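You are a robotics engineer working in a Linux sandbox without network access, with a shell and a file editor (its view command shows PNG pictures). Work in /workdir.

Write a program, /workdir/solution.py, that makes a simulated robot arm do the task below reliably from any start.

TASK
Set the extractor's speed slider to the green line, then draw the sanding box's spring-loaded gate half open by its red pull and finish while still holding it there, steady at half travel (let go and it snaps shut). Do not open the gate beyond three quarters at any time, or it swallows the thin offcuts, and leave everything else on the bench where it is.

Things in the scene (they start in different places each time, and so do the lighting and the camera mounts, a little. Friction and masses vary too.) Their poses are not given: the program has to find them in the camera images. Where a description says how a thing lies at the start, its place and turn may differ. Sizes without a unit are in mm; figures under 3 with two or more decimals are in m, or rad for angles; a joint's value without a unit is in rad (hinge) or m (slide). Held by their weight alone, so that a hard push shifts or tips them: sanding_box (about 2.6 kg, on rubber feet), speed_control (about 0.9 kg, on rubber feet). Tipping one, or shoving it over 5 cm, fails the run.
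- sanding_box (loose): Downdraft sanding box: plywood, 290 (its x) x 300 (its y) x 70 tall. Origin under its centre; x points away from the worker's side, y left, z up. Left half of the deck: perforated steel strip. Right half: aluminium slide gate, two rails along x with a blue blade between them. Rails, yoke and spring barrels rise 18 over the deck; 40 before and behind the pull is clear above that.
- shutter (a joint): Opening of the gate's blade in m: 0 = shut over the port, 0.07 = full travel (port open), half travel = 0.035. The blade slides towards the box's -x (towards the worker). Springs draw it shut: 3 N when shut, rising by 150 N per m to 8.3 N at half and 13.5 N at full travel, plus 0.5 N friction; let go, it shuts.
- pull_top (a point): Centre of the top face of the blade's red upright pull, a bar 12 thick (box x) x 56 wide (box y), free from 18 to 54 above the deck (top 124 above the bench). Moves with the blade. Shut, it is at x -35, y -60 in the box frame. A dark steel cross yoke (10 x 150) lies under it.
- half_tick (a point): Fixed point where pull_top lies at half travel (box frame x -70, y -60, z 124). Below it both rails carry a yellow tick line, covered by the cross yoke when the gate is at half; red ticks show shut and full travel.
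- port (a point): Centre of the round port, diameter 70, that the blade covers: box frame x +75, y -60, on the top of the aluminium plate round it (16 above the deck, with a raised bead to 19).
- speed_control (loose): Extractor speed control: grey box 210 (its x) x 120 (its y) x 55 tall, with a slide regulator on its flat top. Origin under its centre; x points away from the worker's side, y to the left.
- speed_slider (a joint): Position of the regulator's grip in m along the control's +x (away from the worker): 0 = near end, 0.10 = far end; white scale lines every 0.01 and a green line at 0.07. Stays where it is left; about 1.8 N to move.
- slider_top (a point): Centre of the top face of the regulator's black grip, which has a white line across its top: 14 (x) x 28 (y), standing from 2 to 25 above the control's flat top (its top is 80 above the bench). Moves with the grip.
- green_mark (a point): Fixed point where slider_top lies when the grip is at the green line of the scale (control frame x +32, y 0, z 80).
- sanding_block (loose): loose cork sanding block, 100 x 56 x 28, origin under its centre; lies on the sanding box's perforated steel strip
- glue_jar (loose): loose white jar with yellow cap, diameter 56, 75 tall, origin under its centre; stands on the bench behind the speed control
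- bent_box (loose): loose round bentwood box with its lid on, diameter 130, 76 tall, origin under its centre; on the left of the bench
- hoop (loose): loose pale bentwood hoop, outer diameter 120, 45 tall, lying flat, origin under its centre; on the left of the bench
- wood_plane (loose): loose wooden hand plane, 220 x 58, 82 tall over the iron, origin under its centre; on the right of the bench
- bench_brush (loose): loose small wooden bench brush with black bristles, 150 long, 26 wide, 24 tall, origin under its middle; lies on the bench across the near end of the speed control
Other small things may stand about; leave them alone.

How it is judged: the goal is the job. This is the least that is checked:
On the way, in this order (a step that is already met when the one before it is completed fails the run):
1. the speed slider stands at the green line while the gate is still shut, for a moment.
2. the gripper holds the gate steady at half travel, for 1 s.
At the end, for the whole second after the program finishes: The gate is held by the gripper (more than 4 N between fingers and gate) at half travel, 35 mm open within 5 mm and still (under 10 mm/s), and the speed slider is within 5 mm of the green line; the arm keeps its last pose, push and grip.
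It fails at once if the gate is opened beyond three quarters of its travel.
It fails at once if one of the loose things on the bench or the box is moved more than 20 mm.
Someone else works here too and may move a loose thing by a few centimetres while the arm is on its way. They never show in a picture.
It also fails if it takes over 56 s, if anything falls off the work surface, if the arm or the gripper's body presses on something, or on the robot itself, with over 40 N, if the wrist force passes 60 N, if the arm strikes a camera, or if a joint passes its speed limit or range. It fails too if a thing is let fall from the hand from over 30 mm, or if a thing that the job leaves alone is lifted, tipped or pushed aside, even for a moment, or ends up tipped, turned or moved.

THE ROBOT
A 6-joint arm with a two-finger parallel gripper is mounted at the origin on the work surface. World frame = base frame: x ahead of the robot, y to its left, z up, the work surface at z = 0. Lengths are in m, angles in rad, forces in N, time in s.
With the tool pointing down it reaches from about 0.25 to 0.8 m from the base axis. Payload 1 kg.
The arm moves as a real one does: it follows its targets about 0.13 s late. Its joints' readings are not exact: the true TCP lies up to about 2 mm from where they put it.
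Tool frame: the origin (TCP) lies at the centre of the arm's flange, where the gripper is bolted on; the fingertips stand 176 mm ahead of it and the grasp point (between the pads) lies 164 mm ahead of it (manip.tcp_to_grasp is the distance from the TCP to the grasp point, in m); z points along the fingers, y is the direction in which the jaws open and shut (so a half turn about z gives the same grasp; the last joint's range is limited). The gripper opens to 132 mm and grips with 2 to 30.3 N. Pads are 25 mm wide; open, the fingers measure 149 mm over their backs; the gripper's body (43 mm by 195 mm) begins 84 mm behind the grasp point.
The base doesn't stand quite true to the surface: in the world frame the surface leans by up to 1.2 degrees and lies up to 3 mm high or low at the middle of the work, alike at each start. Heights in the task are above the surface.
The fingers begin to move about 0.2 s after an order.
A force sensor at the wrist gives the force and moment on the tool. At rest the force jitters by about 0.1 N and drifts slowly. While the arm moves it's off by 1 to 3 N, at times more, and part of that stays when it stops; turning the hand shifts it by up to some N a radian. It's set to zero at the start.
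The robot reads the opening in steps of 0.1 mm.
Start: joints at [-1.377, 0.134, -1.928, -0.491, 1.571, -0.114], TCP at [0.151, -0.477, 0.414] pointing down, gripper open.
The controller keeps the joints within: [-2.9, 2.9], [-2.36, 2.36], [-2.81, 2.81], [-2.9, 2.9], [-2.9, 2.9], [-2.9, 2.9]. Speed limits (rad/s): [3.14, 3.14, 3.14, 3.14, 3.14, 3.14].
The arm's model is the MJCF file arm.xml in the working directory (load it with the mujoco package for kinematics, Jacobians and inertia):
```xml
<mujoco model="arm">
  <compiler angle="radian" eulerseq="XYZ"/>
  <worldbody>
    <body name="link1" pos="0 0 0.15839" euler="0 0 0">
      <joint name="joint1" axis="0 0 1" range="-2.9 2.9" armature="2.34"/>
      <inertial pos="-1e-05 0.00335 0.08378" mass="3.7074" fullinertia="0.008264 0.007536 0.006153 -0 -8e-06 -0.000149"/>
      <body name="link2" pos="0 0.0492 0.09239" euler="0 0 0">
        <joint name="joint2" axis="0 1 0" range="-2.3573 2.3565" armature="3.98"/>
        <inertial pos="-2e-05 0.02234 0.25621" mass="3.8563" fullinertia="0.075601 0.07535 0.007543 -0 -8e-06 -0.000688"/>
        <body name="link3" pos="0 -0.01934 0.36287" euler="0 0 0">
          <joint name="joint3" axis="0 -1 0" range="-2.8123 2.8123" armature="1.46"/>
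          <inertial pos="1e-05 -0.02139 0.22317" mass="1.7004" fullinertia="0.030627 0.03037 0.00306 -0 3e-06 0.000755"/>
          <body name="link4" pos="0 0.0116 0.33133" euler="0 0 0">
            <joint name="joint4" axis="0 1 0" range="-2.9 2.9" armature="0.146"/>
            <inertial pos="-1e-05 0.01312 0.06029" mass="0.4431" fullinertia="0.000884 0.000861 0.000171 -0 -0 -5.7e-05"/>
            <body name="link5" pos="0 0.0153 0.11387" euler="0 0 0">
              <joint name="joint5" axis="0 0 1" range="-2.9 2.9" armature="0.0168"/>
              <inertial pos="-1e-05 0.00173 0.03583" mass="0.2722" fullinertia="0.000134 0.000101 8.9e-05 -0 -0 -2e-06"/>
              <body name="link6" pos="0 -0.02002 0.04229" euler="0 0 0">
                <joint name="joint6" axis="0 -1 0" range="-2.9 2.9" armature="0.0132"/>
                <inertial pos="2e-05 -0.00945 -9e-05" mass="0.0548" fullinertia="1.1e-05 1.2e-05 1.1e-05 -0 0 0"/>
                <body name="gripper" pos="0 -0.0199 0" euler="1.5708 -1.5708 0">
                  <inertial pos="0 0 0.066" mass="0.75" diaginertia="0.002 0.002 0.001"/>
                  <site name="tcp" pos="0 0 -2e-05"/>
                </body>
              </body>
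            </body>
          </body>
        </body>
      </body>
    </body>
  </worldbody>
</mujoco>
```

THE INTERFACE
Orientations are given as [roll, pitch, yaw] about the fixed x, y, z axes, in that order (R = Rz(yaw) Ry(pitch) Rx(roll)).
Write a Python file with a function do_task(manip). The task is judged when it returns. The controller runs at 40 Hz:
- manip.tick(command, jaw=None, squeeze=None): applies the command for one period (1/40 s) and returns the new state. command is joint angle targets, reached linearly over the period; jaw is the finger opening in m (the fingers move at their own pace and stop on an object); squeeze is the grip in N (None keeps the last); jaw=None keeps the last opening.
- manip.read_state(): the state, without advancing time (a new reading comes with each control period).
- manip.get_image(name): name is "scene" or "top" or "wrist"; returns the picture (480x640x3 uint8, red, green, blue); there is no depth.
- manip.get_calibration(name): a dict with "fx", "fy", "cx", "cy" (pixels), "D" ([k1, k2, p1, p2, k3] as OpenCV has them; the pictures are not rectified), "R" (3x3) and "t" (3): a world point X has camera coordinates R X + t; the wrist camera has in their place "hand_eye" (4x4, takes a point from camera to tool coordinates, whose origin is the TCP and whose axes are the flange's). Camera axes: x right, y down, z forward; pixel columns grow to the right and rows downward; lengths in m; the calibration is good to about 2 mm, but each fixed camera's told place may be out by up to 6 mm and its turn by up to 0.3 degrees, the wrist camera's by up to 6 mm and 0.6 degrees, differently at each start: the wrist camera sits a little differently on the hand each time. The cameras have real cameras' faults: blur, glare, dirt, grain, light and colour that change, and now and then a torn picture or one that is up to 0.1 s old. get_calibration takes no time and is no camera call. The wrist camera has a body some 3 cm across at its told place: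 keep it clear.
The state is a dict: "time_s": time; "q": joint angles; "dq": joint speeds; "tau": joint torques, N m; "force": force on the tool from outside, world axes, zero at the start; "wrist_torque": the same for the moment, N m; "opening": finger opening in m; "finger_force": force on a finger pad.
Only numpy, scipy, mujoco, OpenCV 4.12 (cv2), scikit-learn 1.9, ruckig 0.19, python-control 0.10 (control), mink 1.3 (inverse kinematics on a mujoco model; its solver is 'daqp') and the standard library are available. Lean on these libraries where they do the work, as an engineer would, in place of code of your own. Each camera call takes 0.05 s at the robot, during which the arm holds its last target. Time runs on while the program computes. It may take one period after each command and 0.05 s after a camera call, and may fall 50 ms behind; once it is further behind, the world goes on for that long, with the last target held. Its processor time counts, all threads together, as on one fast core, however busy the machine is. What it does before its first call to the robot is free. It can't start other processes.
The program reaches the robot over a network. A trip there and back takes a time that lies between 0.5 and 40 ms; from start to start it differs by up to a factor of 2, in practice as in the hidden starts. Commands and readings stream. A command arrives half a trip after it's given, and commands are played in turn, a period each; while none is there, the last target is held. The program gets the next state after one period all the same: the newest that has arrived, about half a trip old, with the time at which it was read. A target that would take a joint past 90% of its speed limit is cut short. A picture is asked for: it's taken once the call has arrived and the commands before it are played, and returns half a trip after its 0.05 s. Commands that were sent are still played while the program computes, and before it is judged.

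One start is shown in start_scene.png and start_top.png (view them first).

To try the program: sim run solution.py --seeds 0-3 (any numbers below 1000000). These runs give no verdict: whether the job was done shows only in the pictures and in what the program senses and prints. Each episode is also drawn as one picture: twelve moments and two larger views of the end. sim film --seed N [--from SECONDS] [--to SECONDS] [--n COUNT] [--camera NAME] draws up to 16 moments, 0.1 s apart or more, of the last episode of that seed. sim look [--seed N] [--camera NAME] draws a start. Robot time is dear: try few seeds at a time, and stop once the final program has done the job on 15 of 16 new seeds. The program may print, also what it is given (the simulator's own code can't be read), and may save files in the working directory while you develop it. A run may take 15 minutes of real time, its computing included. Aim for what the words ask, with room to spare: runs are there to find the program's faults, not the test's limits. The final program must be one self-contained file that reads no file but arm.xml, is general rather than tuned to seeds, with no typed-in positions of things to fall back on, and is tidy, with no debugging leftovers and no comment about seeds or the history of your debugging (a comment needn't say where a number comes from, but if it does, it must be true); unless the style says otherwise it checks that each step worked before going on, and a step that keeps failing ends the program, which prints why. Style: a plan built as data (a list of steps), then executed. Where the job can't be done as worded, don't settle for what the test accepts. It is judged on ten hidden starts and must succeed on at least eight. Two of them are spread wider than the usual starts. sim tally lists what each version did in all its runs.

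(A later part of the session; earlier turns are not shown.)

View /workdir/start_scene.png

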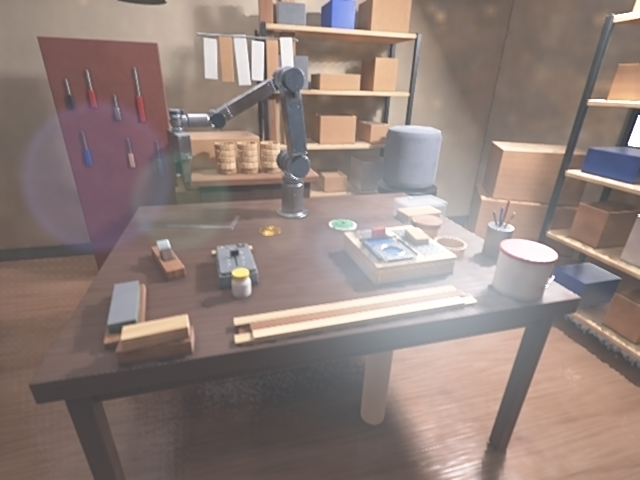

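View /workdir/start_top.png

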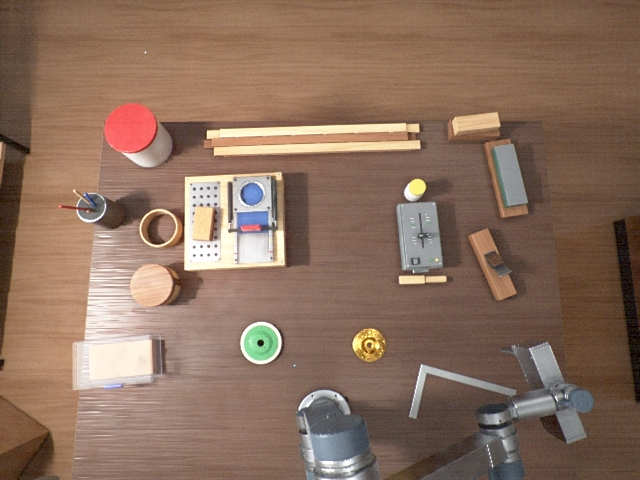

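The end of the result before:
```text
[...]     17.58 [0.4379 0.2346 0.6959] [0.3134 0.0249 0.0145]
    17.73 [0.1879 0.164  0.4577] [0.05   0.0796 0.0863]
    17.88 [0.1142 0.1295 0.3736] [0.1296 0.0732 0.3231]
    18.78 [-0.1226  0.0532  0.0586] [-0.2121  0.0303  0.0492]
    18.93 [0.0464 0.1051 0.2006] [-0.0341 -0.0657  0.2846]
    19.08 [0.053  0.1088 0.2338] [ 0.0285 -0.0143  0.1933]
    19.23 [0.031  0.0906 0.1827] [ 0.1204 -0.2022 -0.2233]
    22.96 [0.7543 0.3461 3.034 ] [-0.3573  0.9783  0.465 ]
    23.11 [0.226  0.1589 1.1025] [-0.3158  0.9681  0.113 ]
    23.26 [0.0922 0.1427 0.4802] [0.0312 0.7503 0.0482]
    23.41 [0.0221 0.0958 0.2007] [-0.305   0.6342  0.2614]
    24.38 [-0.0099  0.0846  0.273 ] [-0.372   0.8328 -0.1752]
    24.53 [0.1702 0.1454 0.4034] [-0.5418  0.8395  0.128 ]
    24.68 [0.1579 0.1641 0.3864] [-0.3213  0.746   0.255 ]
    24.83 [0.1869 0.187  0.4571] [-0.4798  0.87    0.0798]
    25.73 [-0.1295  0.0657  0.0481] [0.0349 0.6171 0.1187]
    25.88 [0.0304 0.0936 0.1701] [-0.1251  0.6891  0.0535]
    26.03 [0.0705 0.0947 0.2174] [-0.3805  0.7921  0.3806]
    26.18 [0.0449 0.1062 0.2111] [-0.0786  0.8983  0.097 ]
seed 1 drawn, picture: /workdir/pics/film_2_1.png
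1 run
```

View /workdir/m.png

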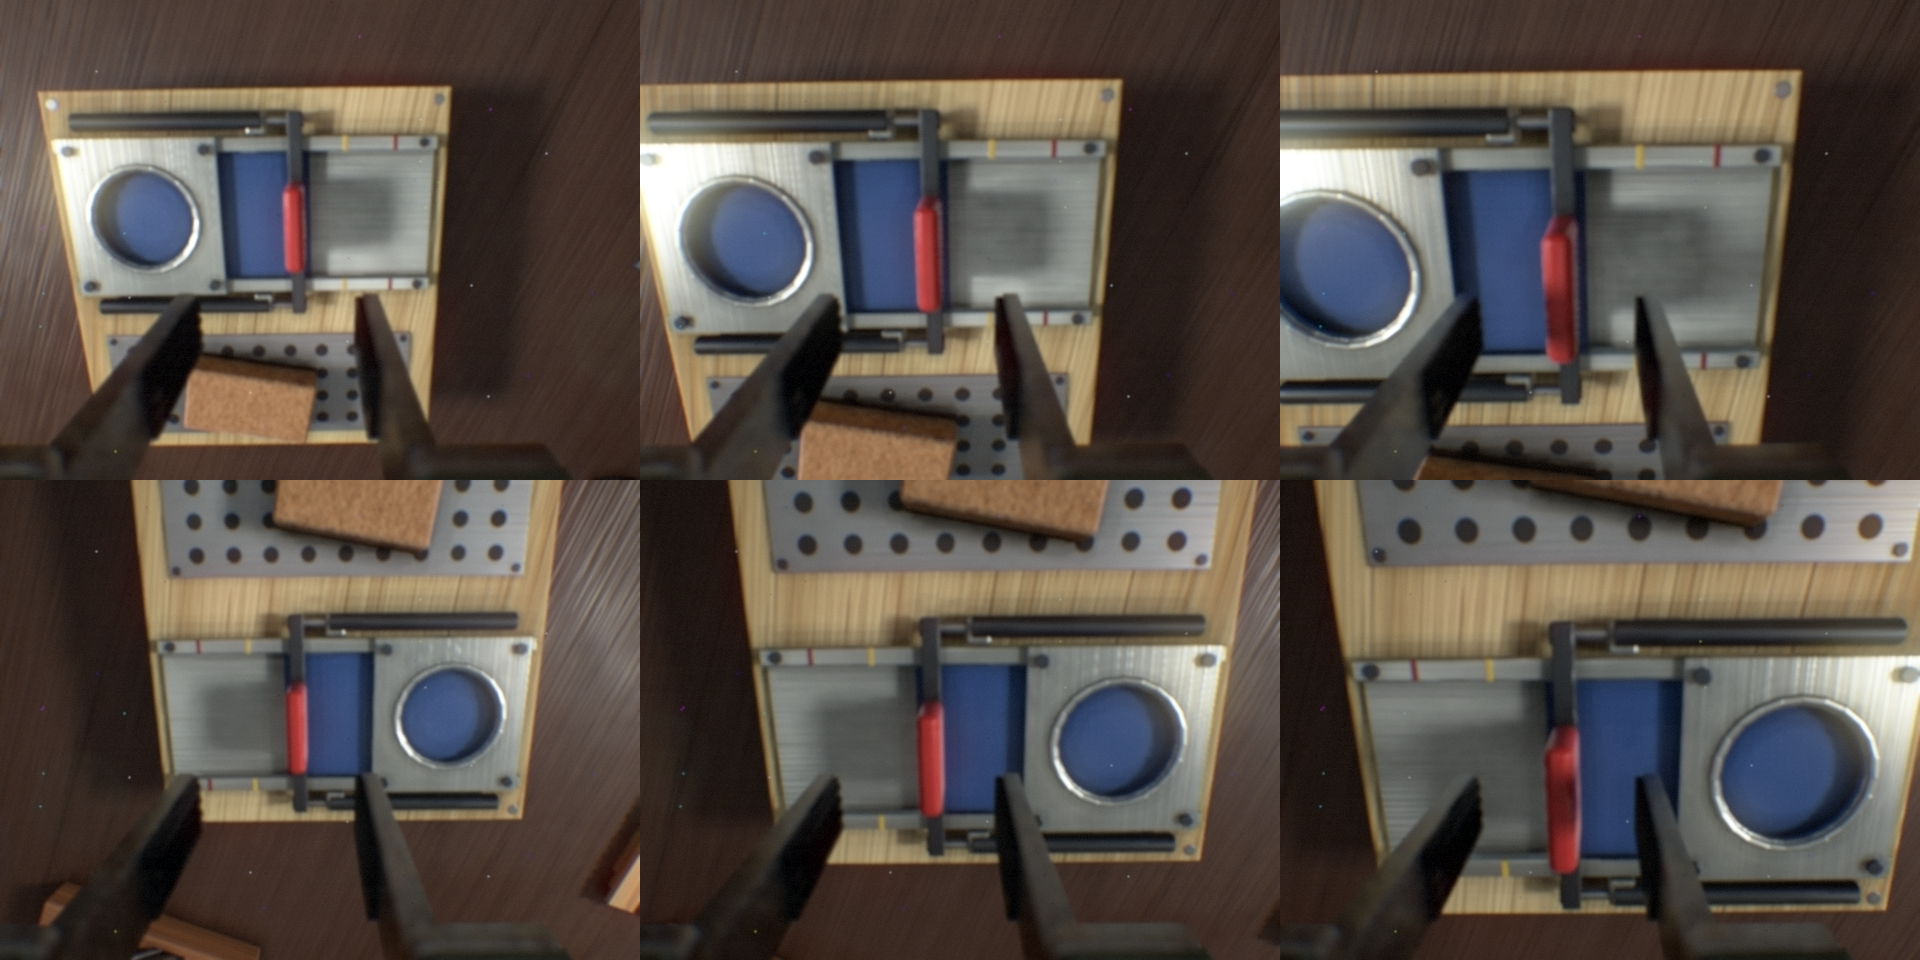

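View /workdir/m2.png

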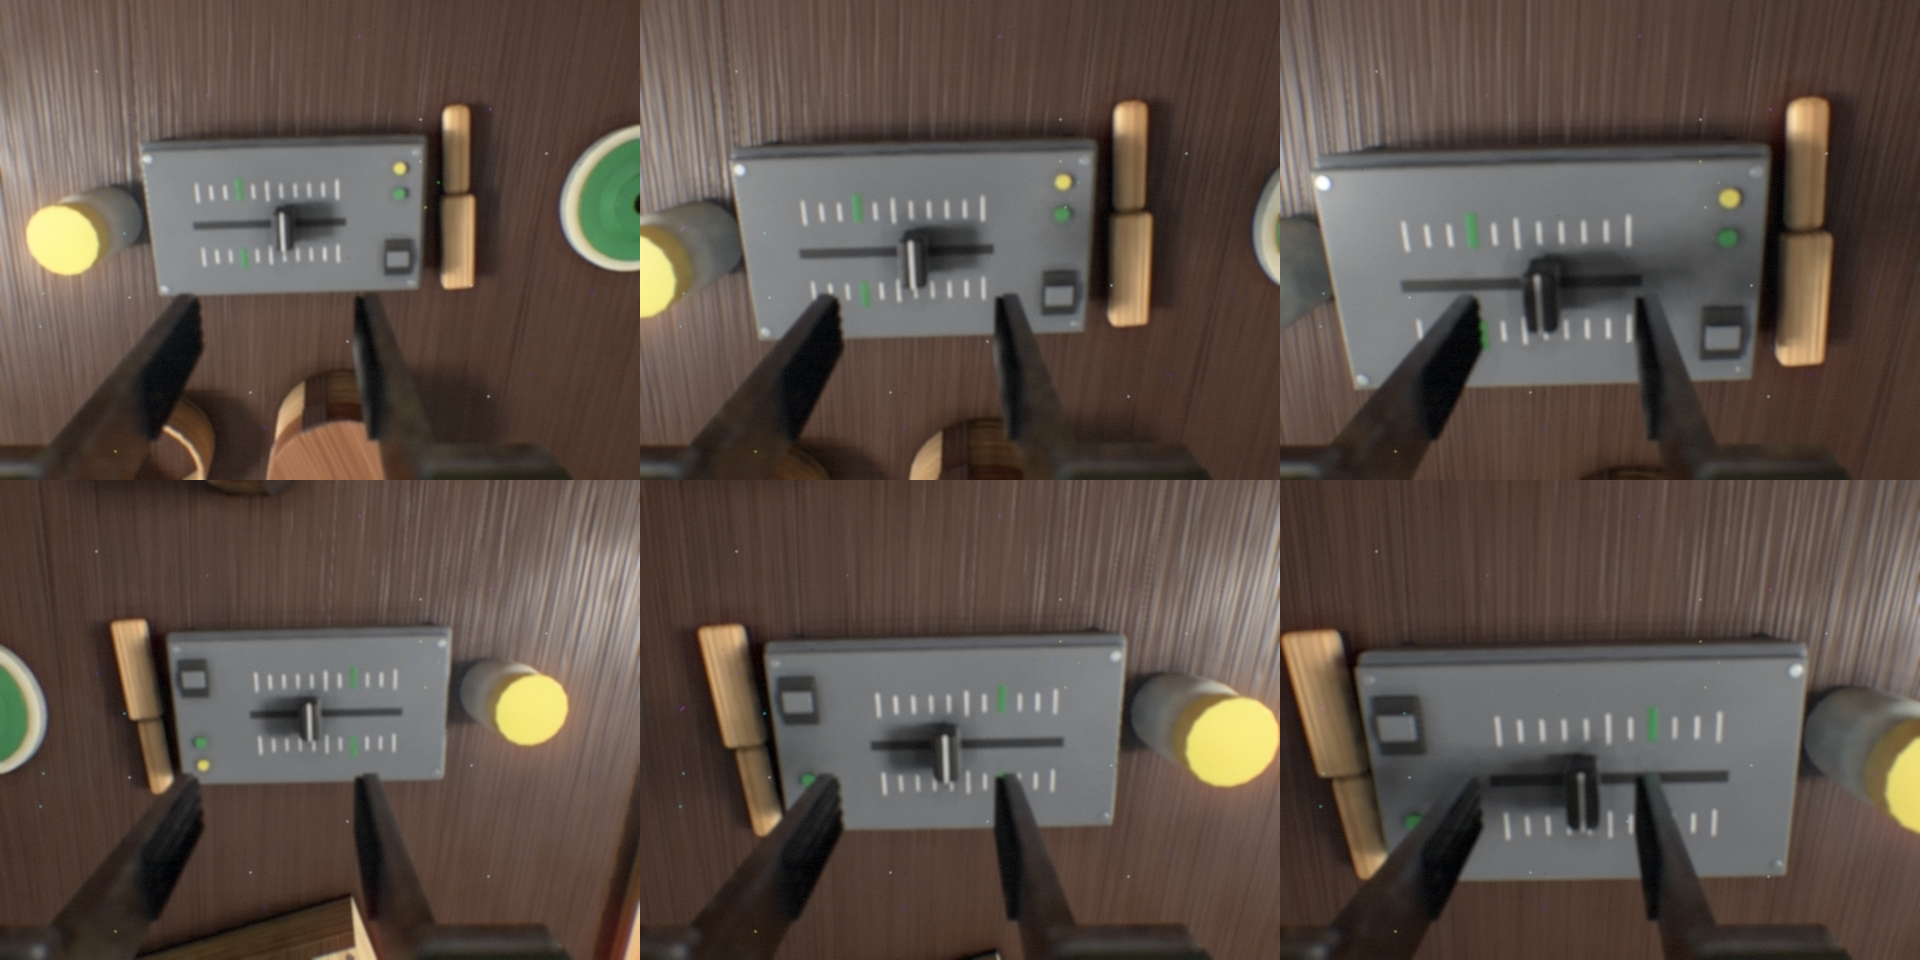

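```bash
cd /workdir; cat > t2.py <<'E'
import cv2,numpy as np,pickle
c,o=pickle.load(open('data/w1.pkl','rb'))
K=np.array([[c['fx'],0,c['cx']],[0,c['fy'],c['cy']],[0,0,1]])
def ortho(i,x0,y0,th,z,xr,yr,res):
    im,T,_=o[i]; W=np.linalg.inv(T@c['hand_eye'])
    xs=np.arange(*xr,res); ys=np.arange(yr[1],yr[0],-res)
    X,Y=np.meshgrid(xs,ys)
    P=np.stack([x0+X*np.cos(th)-Y*np.sin(th),y0+X*np.sin(th)+Y*np.cos(th),np.full_like(X,z)],-1).reshape(-1,3)
    uv=cv2.projectPoints(P,cv2.Rodrigues(W[:3,:3])[0],W[:3,3],K,c['D'])[0].reshape(*X.shape,2).astype('f4')
    return cv2.remap(im[...,::-1].copy(),uv[...,0],uv[...,1],cv2.INTER_CUBIC)
I=[ortho(i,.505,.22,.05,.055,(-.12,.12),(-.08,.08),.00025) for i in (6,9,7,10)]
cv2.imwrite('m.png',np.vstack([np.hstack(I[:2]),np.hstack(I[2:])]))
I=[ortho(i,.472,-.234,.38,.086,(-.13,.19),(-.11,.13),1/3000) for i in (0,3,1,4)]
cv2.imwrite('m2.png',np.vstack([np.hstack(I[:2]),np.hstack(I[2:])]))
E
python3 t2.py
```

View /workdir/m.png

View /workdir/m2.png

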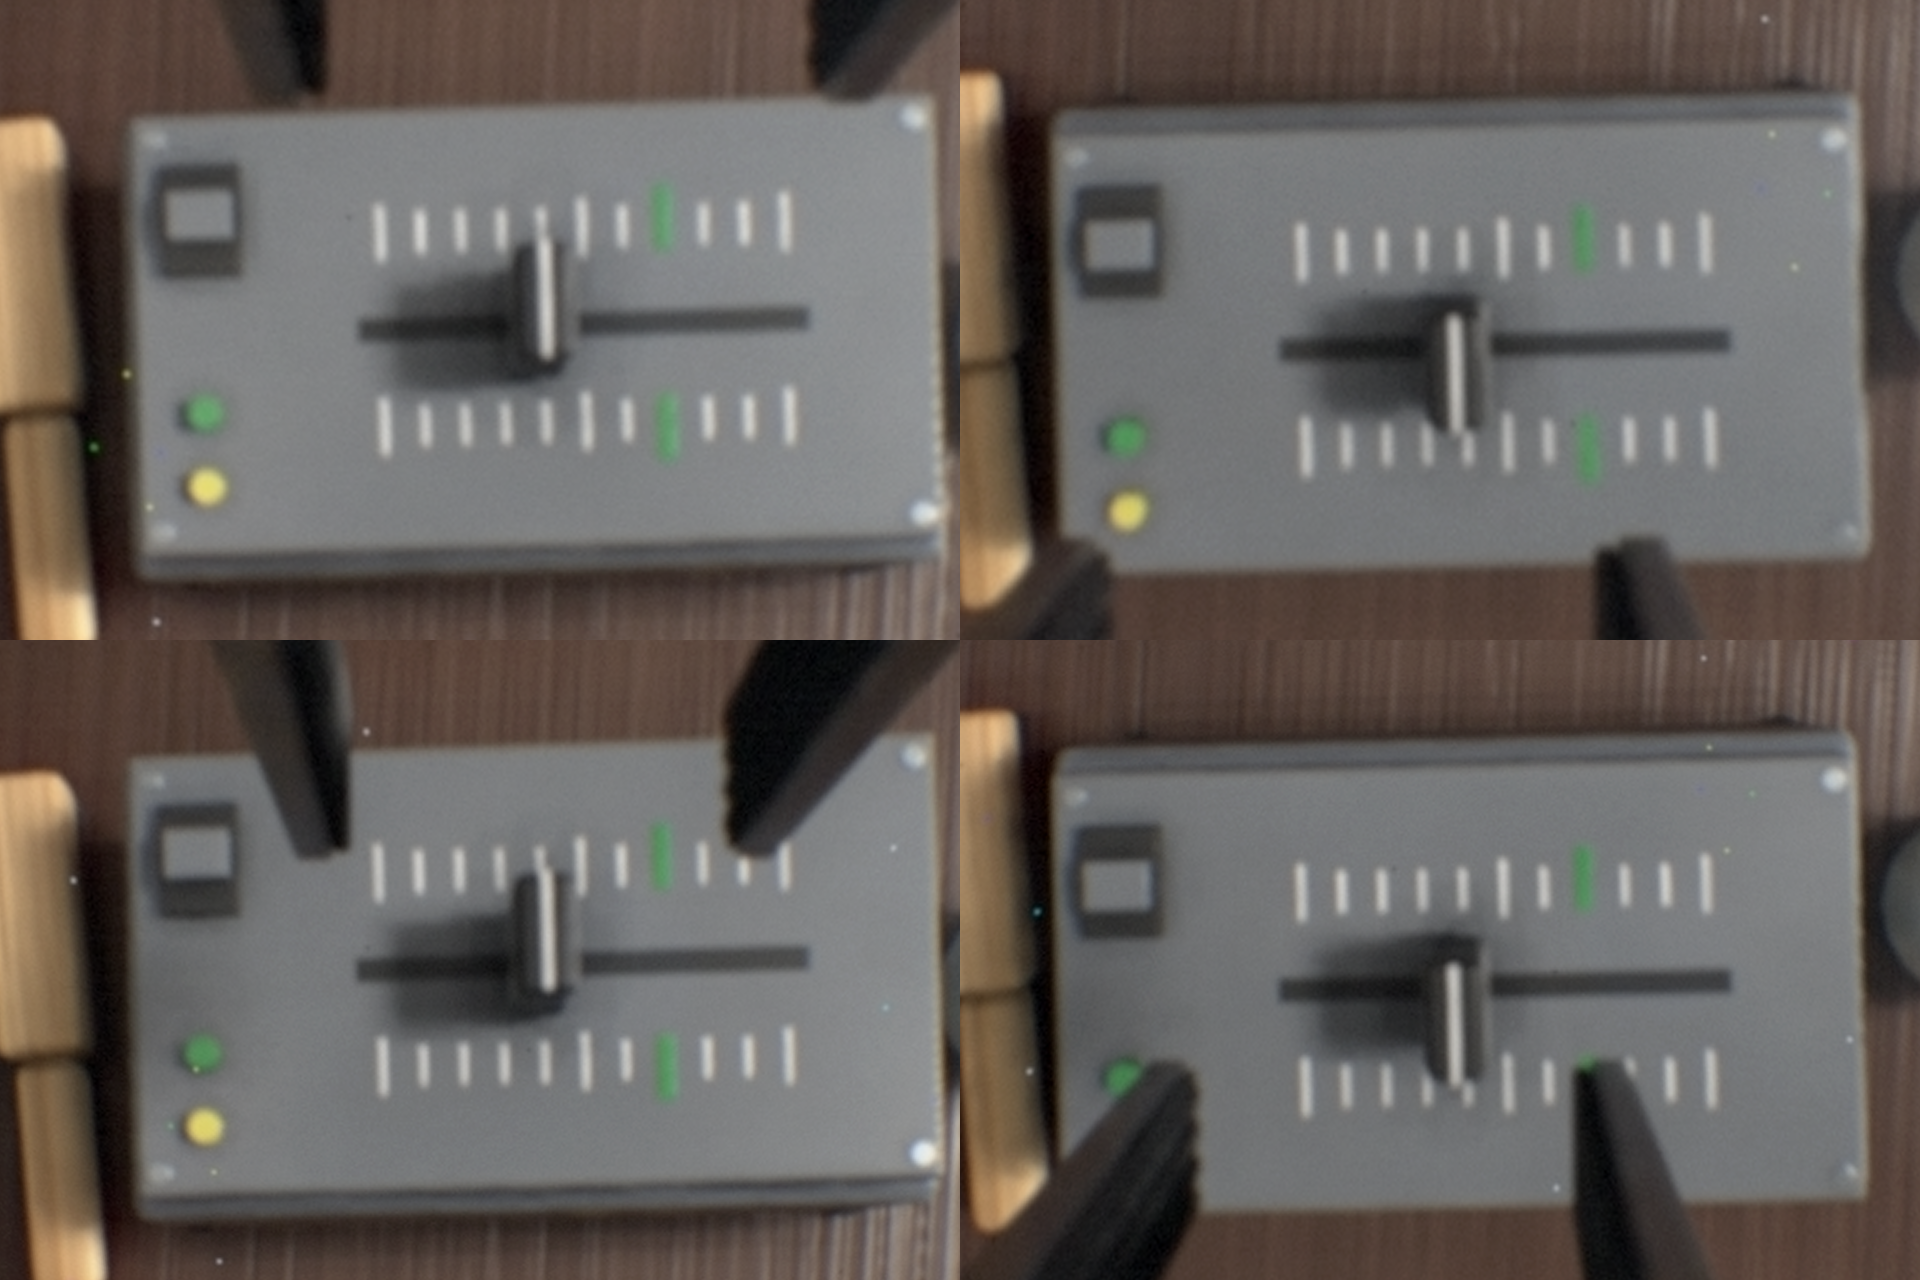

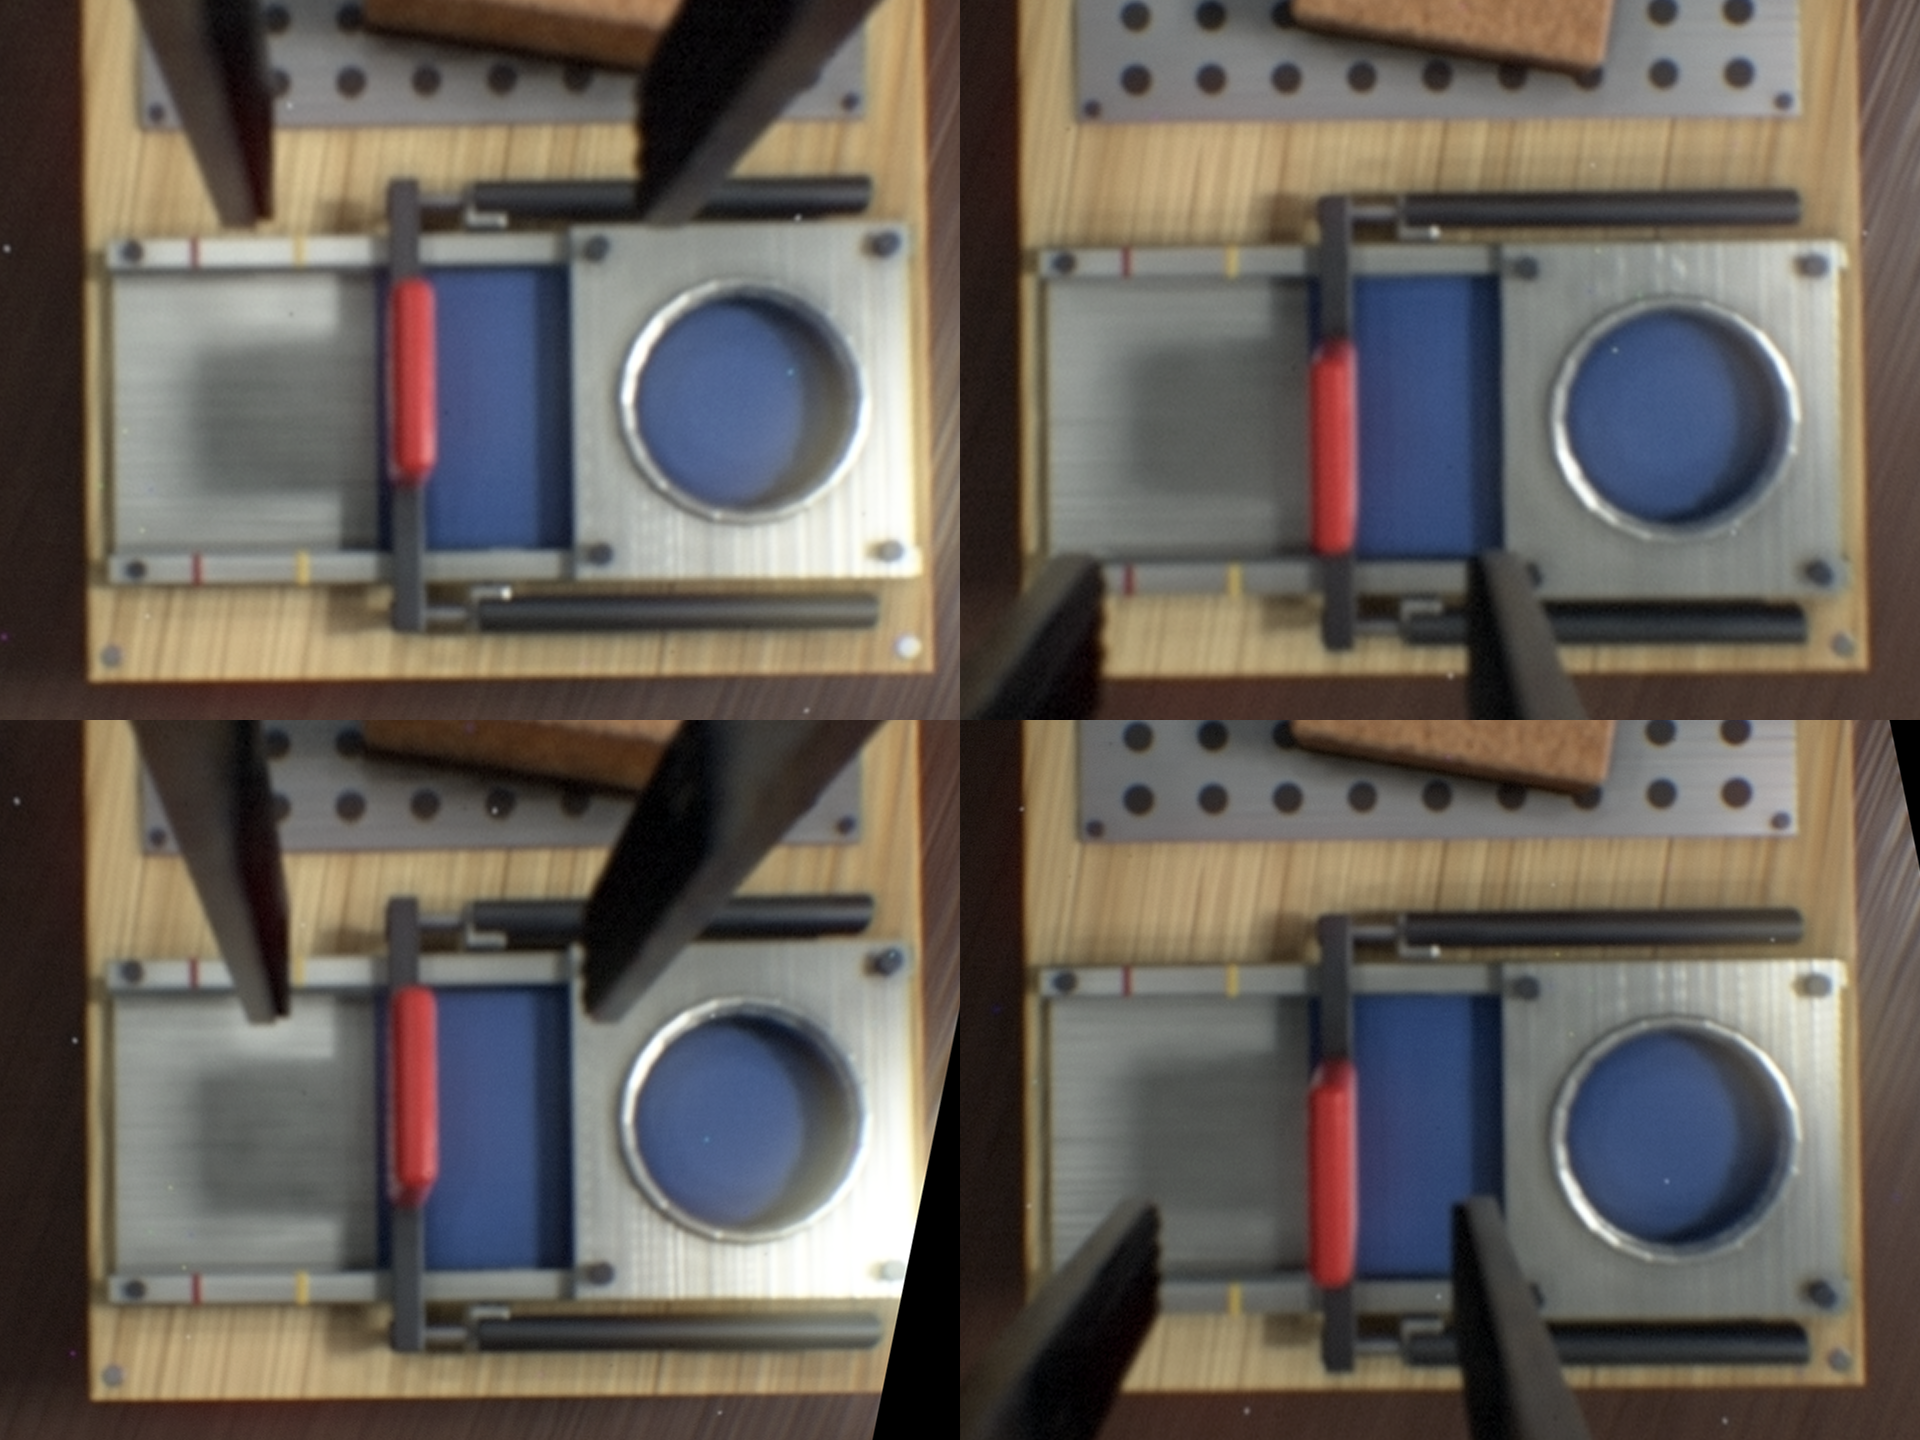

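```bash
cd /workdir; for s in 7 8 9 10 11 12 13 14 15 16 17 18; do sim look --seed $s --camera top; done >/dev/null
cat > solution.py <<'E'
"""Set the extractor's speed slider to the green line, then hold the sanding box's gate half open.

The top camera finds both fixtures roughly. The wrist camera then fits a drawn model of each one
and reads the slider's and the gate's travel against the fixture's own markings.
The job is the list of steps in PLAN, which do_task executes.
"""
from dataclasses import dataclass, field
from itertools import product
from typing import Callable

import cv2
import mink
import mujoco
import numpy as np
from ruckig import InputParameter, Ruckig, Trajectory
from scipy.optimize import least_squares
from scipy.spatial.transform import Rotation

MM = 0.001
PERIOD = 1 / 40


class StepFailed(Exception):
    """A step's check did not pass."""


def require(condition, reason):
    if not condition:
        raise StepFailed(reason)


# ---------------------------------------------------------------- geometry

def transform(position, yaw=0.0):
    pose = np.eye(4)
    pose[:3, :3] = Rotation.from_euler("z", yaw).as_matrix()
    pose[:3, 3] = position
    return pose


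def apply(pose, points):
    return np.asarray(points) @ pose[:3, :3].T + pose[:3, 3]


def yaw_of(pose):
    return np.arctan2(pose[1, 0], pose[0, 0])


# ---------------------------------------------------------------- fixture models
# Drawn in mm in each fixture's own frame, as flat coloured faces from the lowest to the highest.

BENCH, PLYWOOD, STEEL, ALUMINIUM = (100, 75, 65), (205, 175, 120), (135, 135, 140), (165, 168, 165)
GREY, BLACK, WHITE = (120, 125, 130), (50, 50, 52), (225, 225, 225)
BLUE, RED, GREEN, YELLOW = (55, 80, 145), (200, 50, 55), (75, 155, 90), (220, 195, 85)


def rect(x, y, z, length, width, colour):
    corners = [(x + i * length / 2, y + j * width / 2, z) for i, j in ((-1, -1), (1, -1), (1, 1), (-1, 1))]
    return np.array(corners) * MM, colour


def disc(x, y, z, diameter, colour):
    angles = np.linspace(0, 2 * np.pi, 20, endpoint=False)
    return np.array([(x + np.cos(a) * diameter / 2, y + np.sin(a) * diameter / 2, z) for a in angles]) * MM, colour


@dataclass(eq=False)
class Fixture:
    """A loose thing with a handle that slides along its x axis."""
    name: str
    faces: list                # fixed faces
    moving_faces: list         # faces that move with the handle, drawn at zero travel
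    landmarks: np.ndarray      # fixed points that stand out in a picture
    size: tuple                # footprint
    face_height: float         # height at which most markings lie
    handle: np.ndarray         # centre of the handle's top at zero travel
    thickness: float           # of the handle, between the pads
    direction: int             # travel runs along +x (1) or -x (-1)
    stroke: float
    goal: float
    pointer_offsets: tuple     # the strip in which the pointer is read: range to the camera's side of the handle
    pointer_height: float
    pointer_bands: tuple       # brightness across the pointer: (out to this distance from its centre, value)
    grip_depth: float          # of the grasp point under the handle's top
    grip_lead: float           # the jaws close this far along the travel, so as never to press on the end stop
    squeeze: float
    force_limit: float         # on the wrist while the handle is moved

    def handle_at(self, travel):
        return self.handle + [self.direction * travel, 0, 0]


def speed_control():
    faces = [rect(0, 0, 45, 210, 120, (95, 98, 104)), rect(0, 0, 55, 200, 110, GREY), rect(12, 0, 55, 110, 5, BLACK),
             rect(-82, 28, 58, 20, 27, BLACK), rect(-82, 28, 61, 16, 12, GREY),
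             disc(-82, -20, 57, 9, GREEN), disc(-82, -38, 57, 9, YELLOW)]
    landmarks = [(-43, 0, 55), (67, 0, 55), (-82, 28, 59), (-82, -20, 57), (-82, -38, 57)]
    for line, y in product(range(11), (-24, 24)):
        x = -38 + 10 * line
        faces.append(rect(x, y, 55, 4, 16, GREEN) if line == 7 else
                     rect(x, y, 55, 2, 10 if line % 5 else 14, WHITE))
        landmarks.append((x, y, 55))
    return Fixture("speed control", faces, [], np.array(landmarks) * MM, size=(0.21, 0.12), face_height=0.055,
                   handle=np.array([-0.038, 0, 0.080]), thickness=0.014, direction=1, stroke=0.10, goal=0.07,
                   pointer_offsets=(0.0, 0.011), pointer_height=0.080,
                   pointer_bands=((0.001, 1.0), (0.006, 0.0), (0.012, 0.25)),
                   grip_depth=0.002, grip_lead=0.0, squeeze=5.0, force_limit=7.0)


def sanding_box():
    faces = [rect(0, 0, 70, 290, 300, PLYWOOD), rect(0, 84, 71, 250, 100, STEEL), rect(0, -60, 73, 266, 112, STEEL)]
    landmarks = []
    for x, y in product(range(-104, 105, 26), range(48, 121, 24)):
        faces.append(disc(x, y, 71, 10, BLACK))
        if y < 90:
            landmarks.append((x, y, 71))
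    faces.append(rect(0, -60, 77, 50, 94, BLUE))
    for side in (-1, 1):
        rail, barrel = -60 + side * 52, -60 + side * 69
        faces += [rect(0, rail, 80, 266, 10, ALUMINIUM), disc(-125, rail, 81, 7, BLACK),
                  rect(-105, rail, 80, 2.5, 10, RED), rect(-70, rail, 80, 3, 10, YELLOW),
                  rect(-35, rail, 80, 2.5, 10, RED), rect(54, barrel, 82, 132, 11, BLACK)]
        landmarks += [(-125, rail, 81), (-105, rail, 80), (-70, rail, 80), (120, barrel, 82)]
    faces += [rect(75, -60, 86, 112, 114, ALUMINIUM), disc(75, -60, 86, 70, BLUE)]
    for x, y in product((27, 122), (-110, -10)):
        faces.append(disc(x, y, 87, 8, BLACK))
        landmarks.append((x, y, 87))
    moving = [rect(-30, -60, 77, 28, 94, BLUE), rect(-35, -60, 88, 10, 150, BLACK), rect(-35, -60, 124, 12, 56, RED)]
    return Fixture("sanding box", faces, moving, np.array(landmarks) * MM, size=(0.29, 0.30), face_height=0.080,
                   handle=np.array([-0.035, -0.060, 0.124]), thickness=0.012, direction=-1, stroke=0.07, goal=0.035,
                   pointer_offsets=(0.050, 0.060), pointer_height=0.088,
                   pointer_bands=((0.005, 0.0), (0.010, 1.0)),
                   grip_depth=0.011, grip_lead=0.003, squeeze=20.0, force_limit=18.0)


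CONTROL, BOX = speed_control(), sanding_box()


# ---------------------------------------------------------------- vision

class View:
    """A picture with its camera's place in the world; `hidden` marks the pixels behind the fingers."""

    def __init__(self, image, calibration, camera_pose):
        self.image = image
        self.pose = camera_pose
        self.world_to_camera = np.linalg.inv(camera_pose)
        self.focal = np.array([calibration["fx"], calibration["fy"]])
        self.centre = np.array([calibration["cx"], calibration["cy"]])
        self.distortion = np.asarray(calibration["D"], float)
        self.hidden = np.zeros(image.shape[:2], np.uint8)

    def project(self, points):
        local = apply(self.world_to_camera, points)
        x, y = local[..., 0] / local[..., 2], local[..., 1] / local[..., 2]
        k1, k2, p1, p2, k3 = self.distortion
        r2 = np.minimum(x * x + y * y, 1.2)
        radial = 1 + r2 * (k1 + r2 * (k2 + r2 * k3))
        bent = np.stack([x * radial + 2 * p1 * x * y + p2 * (r2 + 2 * x * x),
                         y * radial + 2 * p2 * x * y + p1 * (r2 + 2 * y * y)], -1)
        return bent * self.focal + self.centre

    def hide(self, points):
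        cv2.fillConvexPoly(self.hidden, cv2.convexHull(self.project(points).astype(np.int32)), 1)

    def rectify(self, pose, xs, ys, z):
        """The picture laid on a level grid of the given frame (columns xs, rows ys), and where it is valid."""
        grid = np.stack(np.broadcast_arrays(xs[None, :], ys[:, None], z), -1)
        pixels = self.project(apply(pose, grid)).astype(np.float32)
        image = cv2.remap(self.image, pixels, None, cv2.INTER_LINEAR, borderMode=cv2.BORDER_REPLICATE)
        return image, cv2.remap(self.hidden, pixels, None, cv2.INTER_NEAREST, borderValue=1) == 0


def draw(fixture, travel, shape, to_pixels):
    """The fixture's model as a picture, drawn at double size so that edges fall between pixels."""
    canvas = np.full((2 * shape[0], 2 * shape[1], 3), BENCH, np.uint8)
    shift = fixture.handle_at(travel) - fixture.handle
    for points, colour in fixture.faces + [(p + shift, c) for p, c in fixture.moving_faces]:
        cv2.fillConvexPoly(canvas, np.round((2 * to_pixels(points) + 0.5) * 16).astype(np.int32), colour, shift=4)
    return cv2.resize(canvas, shape[1::-1], interpolation=cv2.INTER_AREA)


def to_lab(image, blur):
    return cv2.GaussianBlur(cv2.cvtColor(image, cv2.COLOR_RGB2Lab).astype(np.float32), (0, 0), blur)


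def contrast(image, spread):
    """Local contrast in lightness and colour, evened out so that glare and shade count for little."""
    lab = to_lab(image, 0.8)
    detail = (lab - cv2.GaussianBlur(lab, (0, 0), spread)) * np.float32([1, 2, 2])
    power = cv2.GaussianBlur((detail ** 2).sum(2), (0, 0), spread)
    return detail / np.sqrt(power + 8 ** 2)[..., None]


def search(view, fixture, travel, around, extent, turns, cell):
    """The pose within `extent` of `around`, turned by one of `turns`, that matches best, and its score."""
    half = int((np.hypot(*fixture.size) / 2 + 0.005) / cell)
    xs, ys = (np.arange(-n, n + 1) * cell for n in (half + int(e / cell) for e in extent))
    image, valid = view.rectify(around, xs, ys, fixture.face_height)
    spread = 0.012 / cell
    seen = contrast(image, spread) * valid[..., None]
    side = 2 * half + 1
    model = contrast(draw(fixture, travel, (side, side), lambda p: p[:, :2] / cell + half), spread)
    offsets = np.abs(np.arange(side) - half) * cell
    model *= np.outer(offsets < fixture.size[1] / 2 + 0.008, offsets < fixture.size[0] / 2 + 0.008)[..., None]
    best_score, best_pose = -np.inf, None
    for turn in turns:
        turned = cv2.warpAffine(model, cv2.getRotationMatrix2D((half, half), -np.degrees(turn), 1), (side, side))
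        _, score, _, (column, row) = cv2.minMaxLoc(cv2.matchTemplate(seen, turned, cv2.TM_CCORR))
        if score > best_score:
            best_score, best_pose = score, around @ transform([xs[column + half], ys[row + half], 0], turn)
    return best_pose, best_score / (model ** 2).sum()


def peak_offset(before, peak, after):
    """Where, between samples, the parabola through three samples has its top."""
    return 0.5 * (before - after) / min(before - 2 * peak + after, -1e-9)


def match_landmarks(view, fixture, pose, travel, reach):
    """The landmarks found within `reach` of where `pose` puts them, their pixels, and how many were in view."""
    def to_pixels(points):
        return view.project(apply(pose, points))

    seen = to_lab(view.image, 0.8)
    model = to_lab(draw(fixture, travel, view.image.shape, to_pixels), 1.4)
    scale = view.focal[0] / apply(view.world_to_camera @ pose, fixture.landmarks)[:, 2].mean()
    half, margin = int(0.010 * scale), int(reach * scale) + 1
    points, pixels, in_view = [], [], 0
    for point, pixel in zip(fixture.landmarks, to_pixels(fixture.landmarks)):
        u, v = np.round(pixel).astype(int)
        outer = half + margin
        if not (outer <= u < seen.shape[1] - outer and outer <= v < seen.shape[0] - outer) or view.hidden[v, u]:
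            continue
        in_view += 1
        scores = cv2.matchTemplate(seen[v - outer:v + outer + 1, u - outer:u + outer + 1],
                                   model[v - half:v + half + 1, u - half:u + half + 1], cv2.TM_CCOEFF_NORMED)
        _, score, _, (i, j) = cv2.minMaxLoc(scores)
        if score > 0.5 and 0 < i < 2 * margin and 0 < j < 2 * margin:
            fraction = peak_offset(*scores[j, i - 1:i + 2]), peak_offset(*scores[j - 1:j + 2, i])
            points.append(point)
            pixels.append(pixel + np.array([i, j]) - margin + fraction)
    return np.array(points), np.array(pixels), in_view


def fit_pose(view, fixture, pose, travel):
    """Refine a rough pose on the fixture's landmarks, taking it that the fixture stands about level."""
    def unpack(p):
        result = transform(p[:3] * MM)
        result[:3, :3] = Rotation.from_euler("xyz", p[3:], degrees=True).as_matrix()
        return result

    def residuals(p):
        return np.r_[(view.project(apply(unpack(p), points)) - pixels).ravel(), p[2] / 15, p[3:5] / 1.0]

    params = np.r_[pose[:3, 3] / MM, Rotation.from_matrix(pose[:3, :3]).as_euler("xyz", degrees=True)]
    for reach in (0.005, 0.004, 0.003):
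        points, pixels, in_view = match_landmarks(view, fixture, unpack(params), travel, reach)
        require(len(points) >= 6, f"only {len(points)} markings of the {fixture.name} were found")
        params = least_squares(residuals, params, loss="soft_l1", f_scale=0.7, ftol=1e-4).x
    good = np.sum(np.linalg.norm(residuals(params)[:-3].reshape(-1, 2), axis=1) < 2.0)
    require(good >= max(6, 0.4 * in_view), f"only {good} of {in_view} markings fit the {fixture.name}")
    DEBUG.update(good=good, in_view=in_view, points=points, pixels=pixels, params=params)
    return unpack(params)


def read_travel(view, fixture, pose, low, high):
    """The handle's travel, between `low` and `high`, read from its pointer (the white line, or the yoke)."""
    cell = 0.25 * MM
    limits, values = np.array(fixture.pointer_bands).T
    half = round(limits[-1] / cell)
    pattern = values[np.searchsorted(limits, np.abs(np.arange(-half, half + 1)) * cell - 1e-9)]
    travels = low + np.arange(-half, round((high - low) / cell) + half + 1) * cell
    side = np.sign(apply(np.linalg.inv(pose), view.pose[:3, 3])[1] - fixture.handle[1])
    strip, _ = view.rectify(pose, fixture.handle[0] + fixture.direction * travels,
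                            fixture.handle[1] + side * np.linspace(*fixture.pointer_offsets, 20), fixture.pointer_height)
    profile = np.log(np.median(strip.mean(2), axis=0) + 10)
    pattern = pattern - pattern.mean()
    scores = np.correlate(profile, pattern / (pattern @ pattern))
    best = np.argmax(scores)
    DEBUG.update(strip=strip, scores=scores, best=scores[best])
    require(scores[best] > 0.1 and 0 < best < len(scores) - 1, f"the {fixture.name}'s handle was not made out")
    return low + best * cell


DEBUG = {}
E
cat > t3.py <<'E'
import cv2,numpy as np,pickle,glob,time
cv2.setNumThreads(1)
from solution import *
d=pickle.load(open(glob.glob('data/probe_*')[0],'rb'))
c=d['top'][0]
W=np.eye(4);W[:3,:3]=c['R'];W[:3,3]=c['t']
out=[]
for f in ['start_top.png']+[f'pics/look_{i}.png' for i in list(range(1,7))+list(range(8,40))]:
    import os
    if not os.path.exists(f): continue
    im=cv2.imread(f)[...,::-1].copy(); v=View(im,c,np.linalg.inv(W)); o=im.copy()
    for fx in (CONTROL,BOX):
        t=time.time()
        p,s=search(v,fx,0,transform([.52,0,0]),(.27,.5),np.radians(np.arange(-80,81,4)),.004)
        print(f,fx.name,p[:2,3].round(3),round(np.degrees(yaw_of(p))),round(s,2),round(time.time()-t,2))
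        for pts,_ in fx.faces[:2]+fx.moving_faces: cv2.polylines(o,[v.project(apply(p,pts)).round().astype('i4')],True,(0,255,0))
    out.append(o[110:350,120:520,::-1])
while len(out)%4: out.append(out[0]*0)
cv2.imwrite('m.png',np.vstack([np.hstack(out[i:i+4]) for i in range(0,len(out),4)]))
E
python3 t3.py; ls pics
```

View /workdir/m.png

```text
start_top.png speed control [ 0.54  -0.288] 0 0.56 0.31
start_top.png sanding box [0.596 0.296] 4 0.54 0.3
pics/look_1.png speed control [0.508 0.224] 4 0.72 0.23
pics/look_1.png sanding box [ 0.48 -0.16] 24 0.65 0.33
pics/look_2.png speed control [0.484 0.096] 16 0.67 0.23
pics/look_2.png sanding box [ 0.516 -0.292] 8 0.58 0.31
pics/look_3.png speed control [0.608 0.192] -8 0.69 0.21
pics/look_3.png sanding box [ 0.48 -0.16] 12 0.63 0.28
pics/look_4.png speed control [ 0.484 -0.236] -20 0.64 0.21
pics/look_4.png sanding box [0.536 0.196] 8 0.61 0.31
pics/look_5.png speed control [0.6   0.204] -24 0.65 0.23
pics/look_5.png sanding box [ 0.472 -0.26 ] 0 0.64 0.3
pics/look_6.png speed control [ 0.548 -0.1  ] -20 0.7 0.22
pics/look_6.png sanding box [0.512 0.24 ] -12 0.64 0.29
pics/look_8.png speed control [0.588 0.26 ] 20 0.7 0.21
pics/look_8.png sanding box [ 0.456 -0.256] 0 0.65 0.3
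pics/look_9.png speed control [ 0.56  -0.212] 4 0.58 0.23
pics/look_9.png sanding box [0.52  0.208] -4 0.61 0.31
pics/look_10.png speed control [0.528 0.116] 16 0.6 0.22
pics/look_10.png sanding box [ 0.604 -0.152] 0 0.48 0.3
pics/look_11.png speed control [ 0.588 -0.304] -8 0.57 0.22
pics/look_11.png sanding box [0.588 0.06 ] -20 0.66 0.28
pics/look_12.png speed control [ 0.576 -0.224] -36 0.47 0.22
pics/look_12.png sanding box [0.5  0.14] 8 0.28 0.29
pics/look_13.png speed control [0.608 0.22 ] -12 0.69 0.23
pics/look_13.png sanding box [ 0.504 -0.304] -4 0.62 0.31
pics/look_14.png speed control [ 0.564 -0.232] -4 0.5 0.22
pics/look_14.png sanding box [0.64 0.02] -4 0.57 0.29
pics/look_15.png speed control [0.544 0.236] 20 0.71 0.21
pics/look_15.png sanding box [ 0.536 -0.164] 16 0.61 0.28
pics/look_16.png speed control [ 0.616 -0.208] 0 0.63 0.21
pics/look_16.png sanding box [0.528 0.152] 4 0.57 0.28
pics/look_17.png speed control [0.596 0.112] -12 0.66 0.2
pics/look_17.png sanding box [ 0.448 -0.16 ] -4 0.64 0.27
pics/look_18.png speed control [ 0.596 -0.328] -24 0.57 0.22
pics/look_18.png sanding box [0.56 0.04] -20 0.64 0.29
pics/look_19.png speed control [0.648 0.08 ] -32 0.65 0.22
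pics/look_19.png sanding box [ 0.544 -0.248] -8 0.53 0.28
film_2_1.png
look_1.png
look_10.png
look_11.png
look_12.png
look_13.png
look_14.png
look_15.png
look_16.png
look_17.png
look_18.png
look_19.png
look_2.png
look_3.png
look_4.png
look_5.png
look_6.png
look_7.png
look_8.png
look_9.png
```

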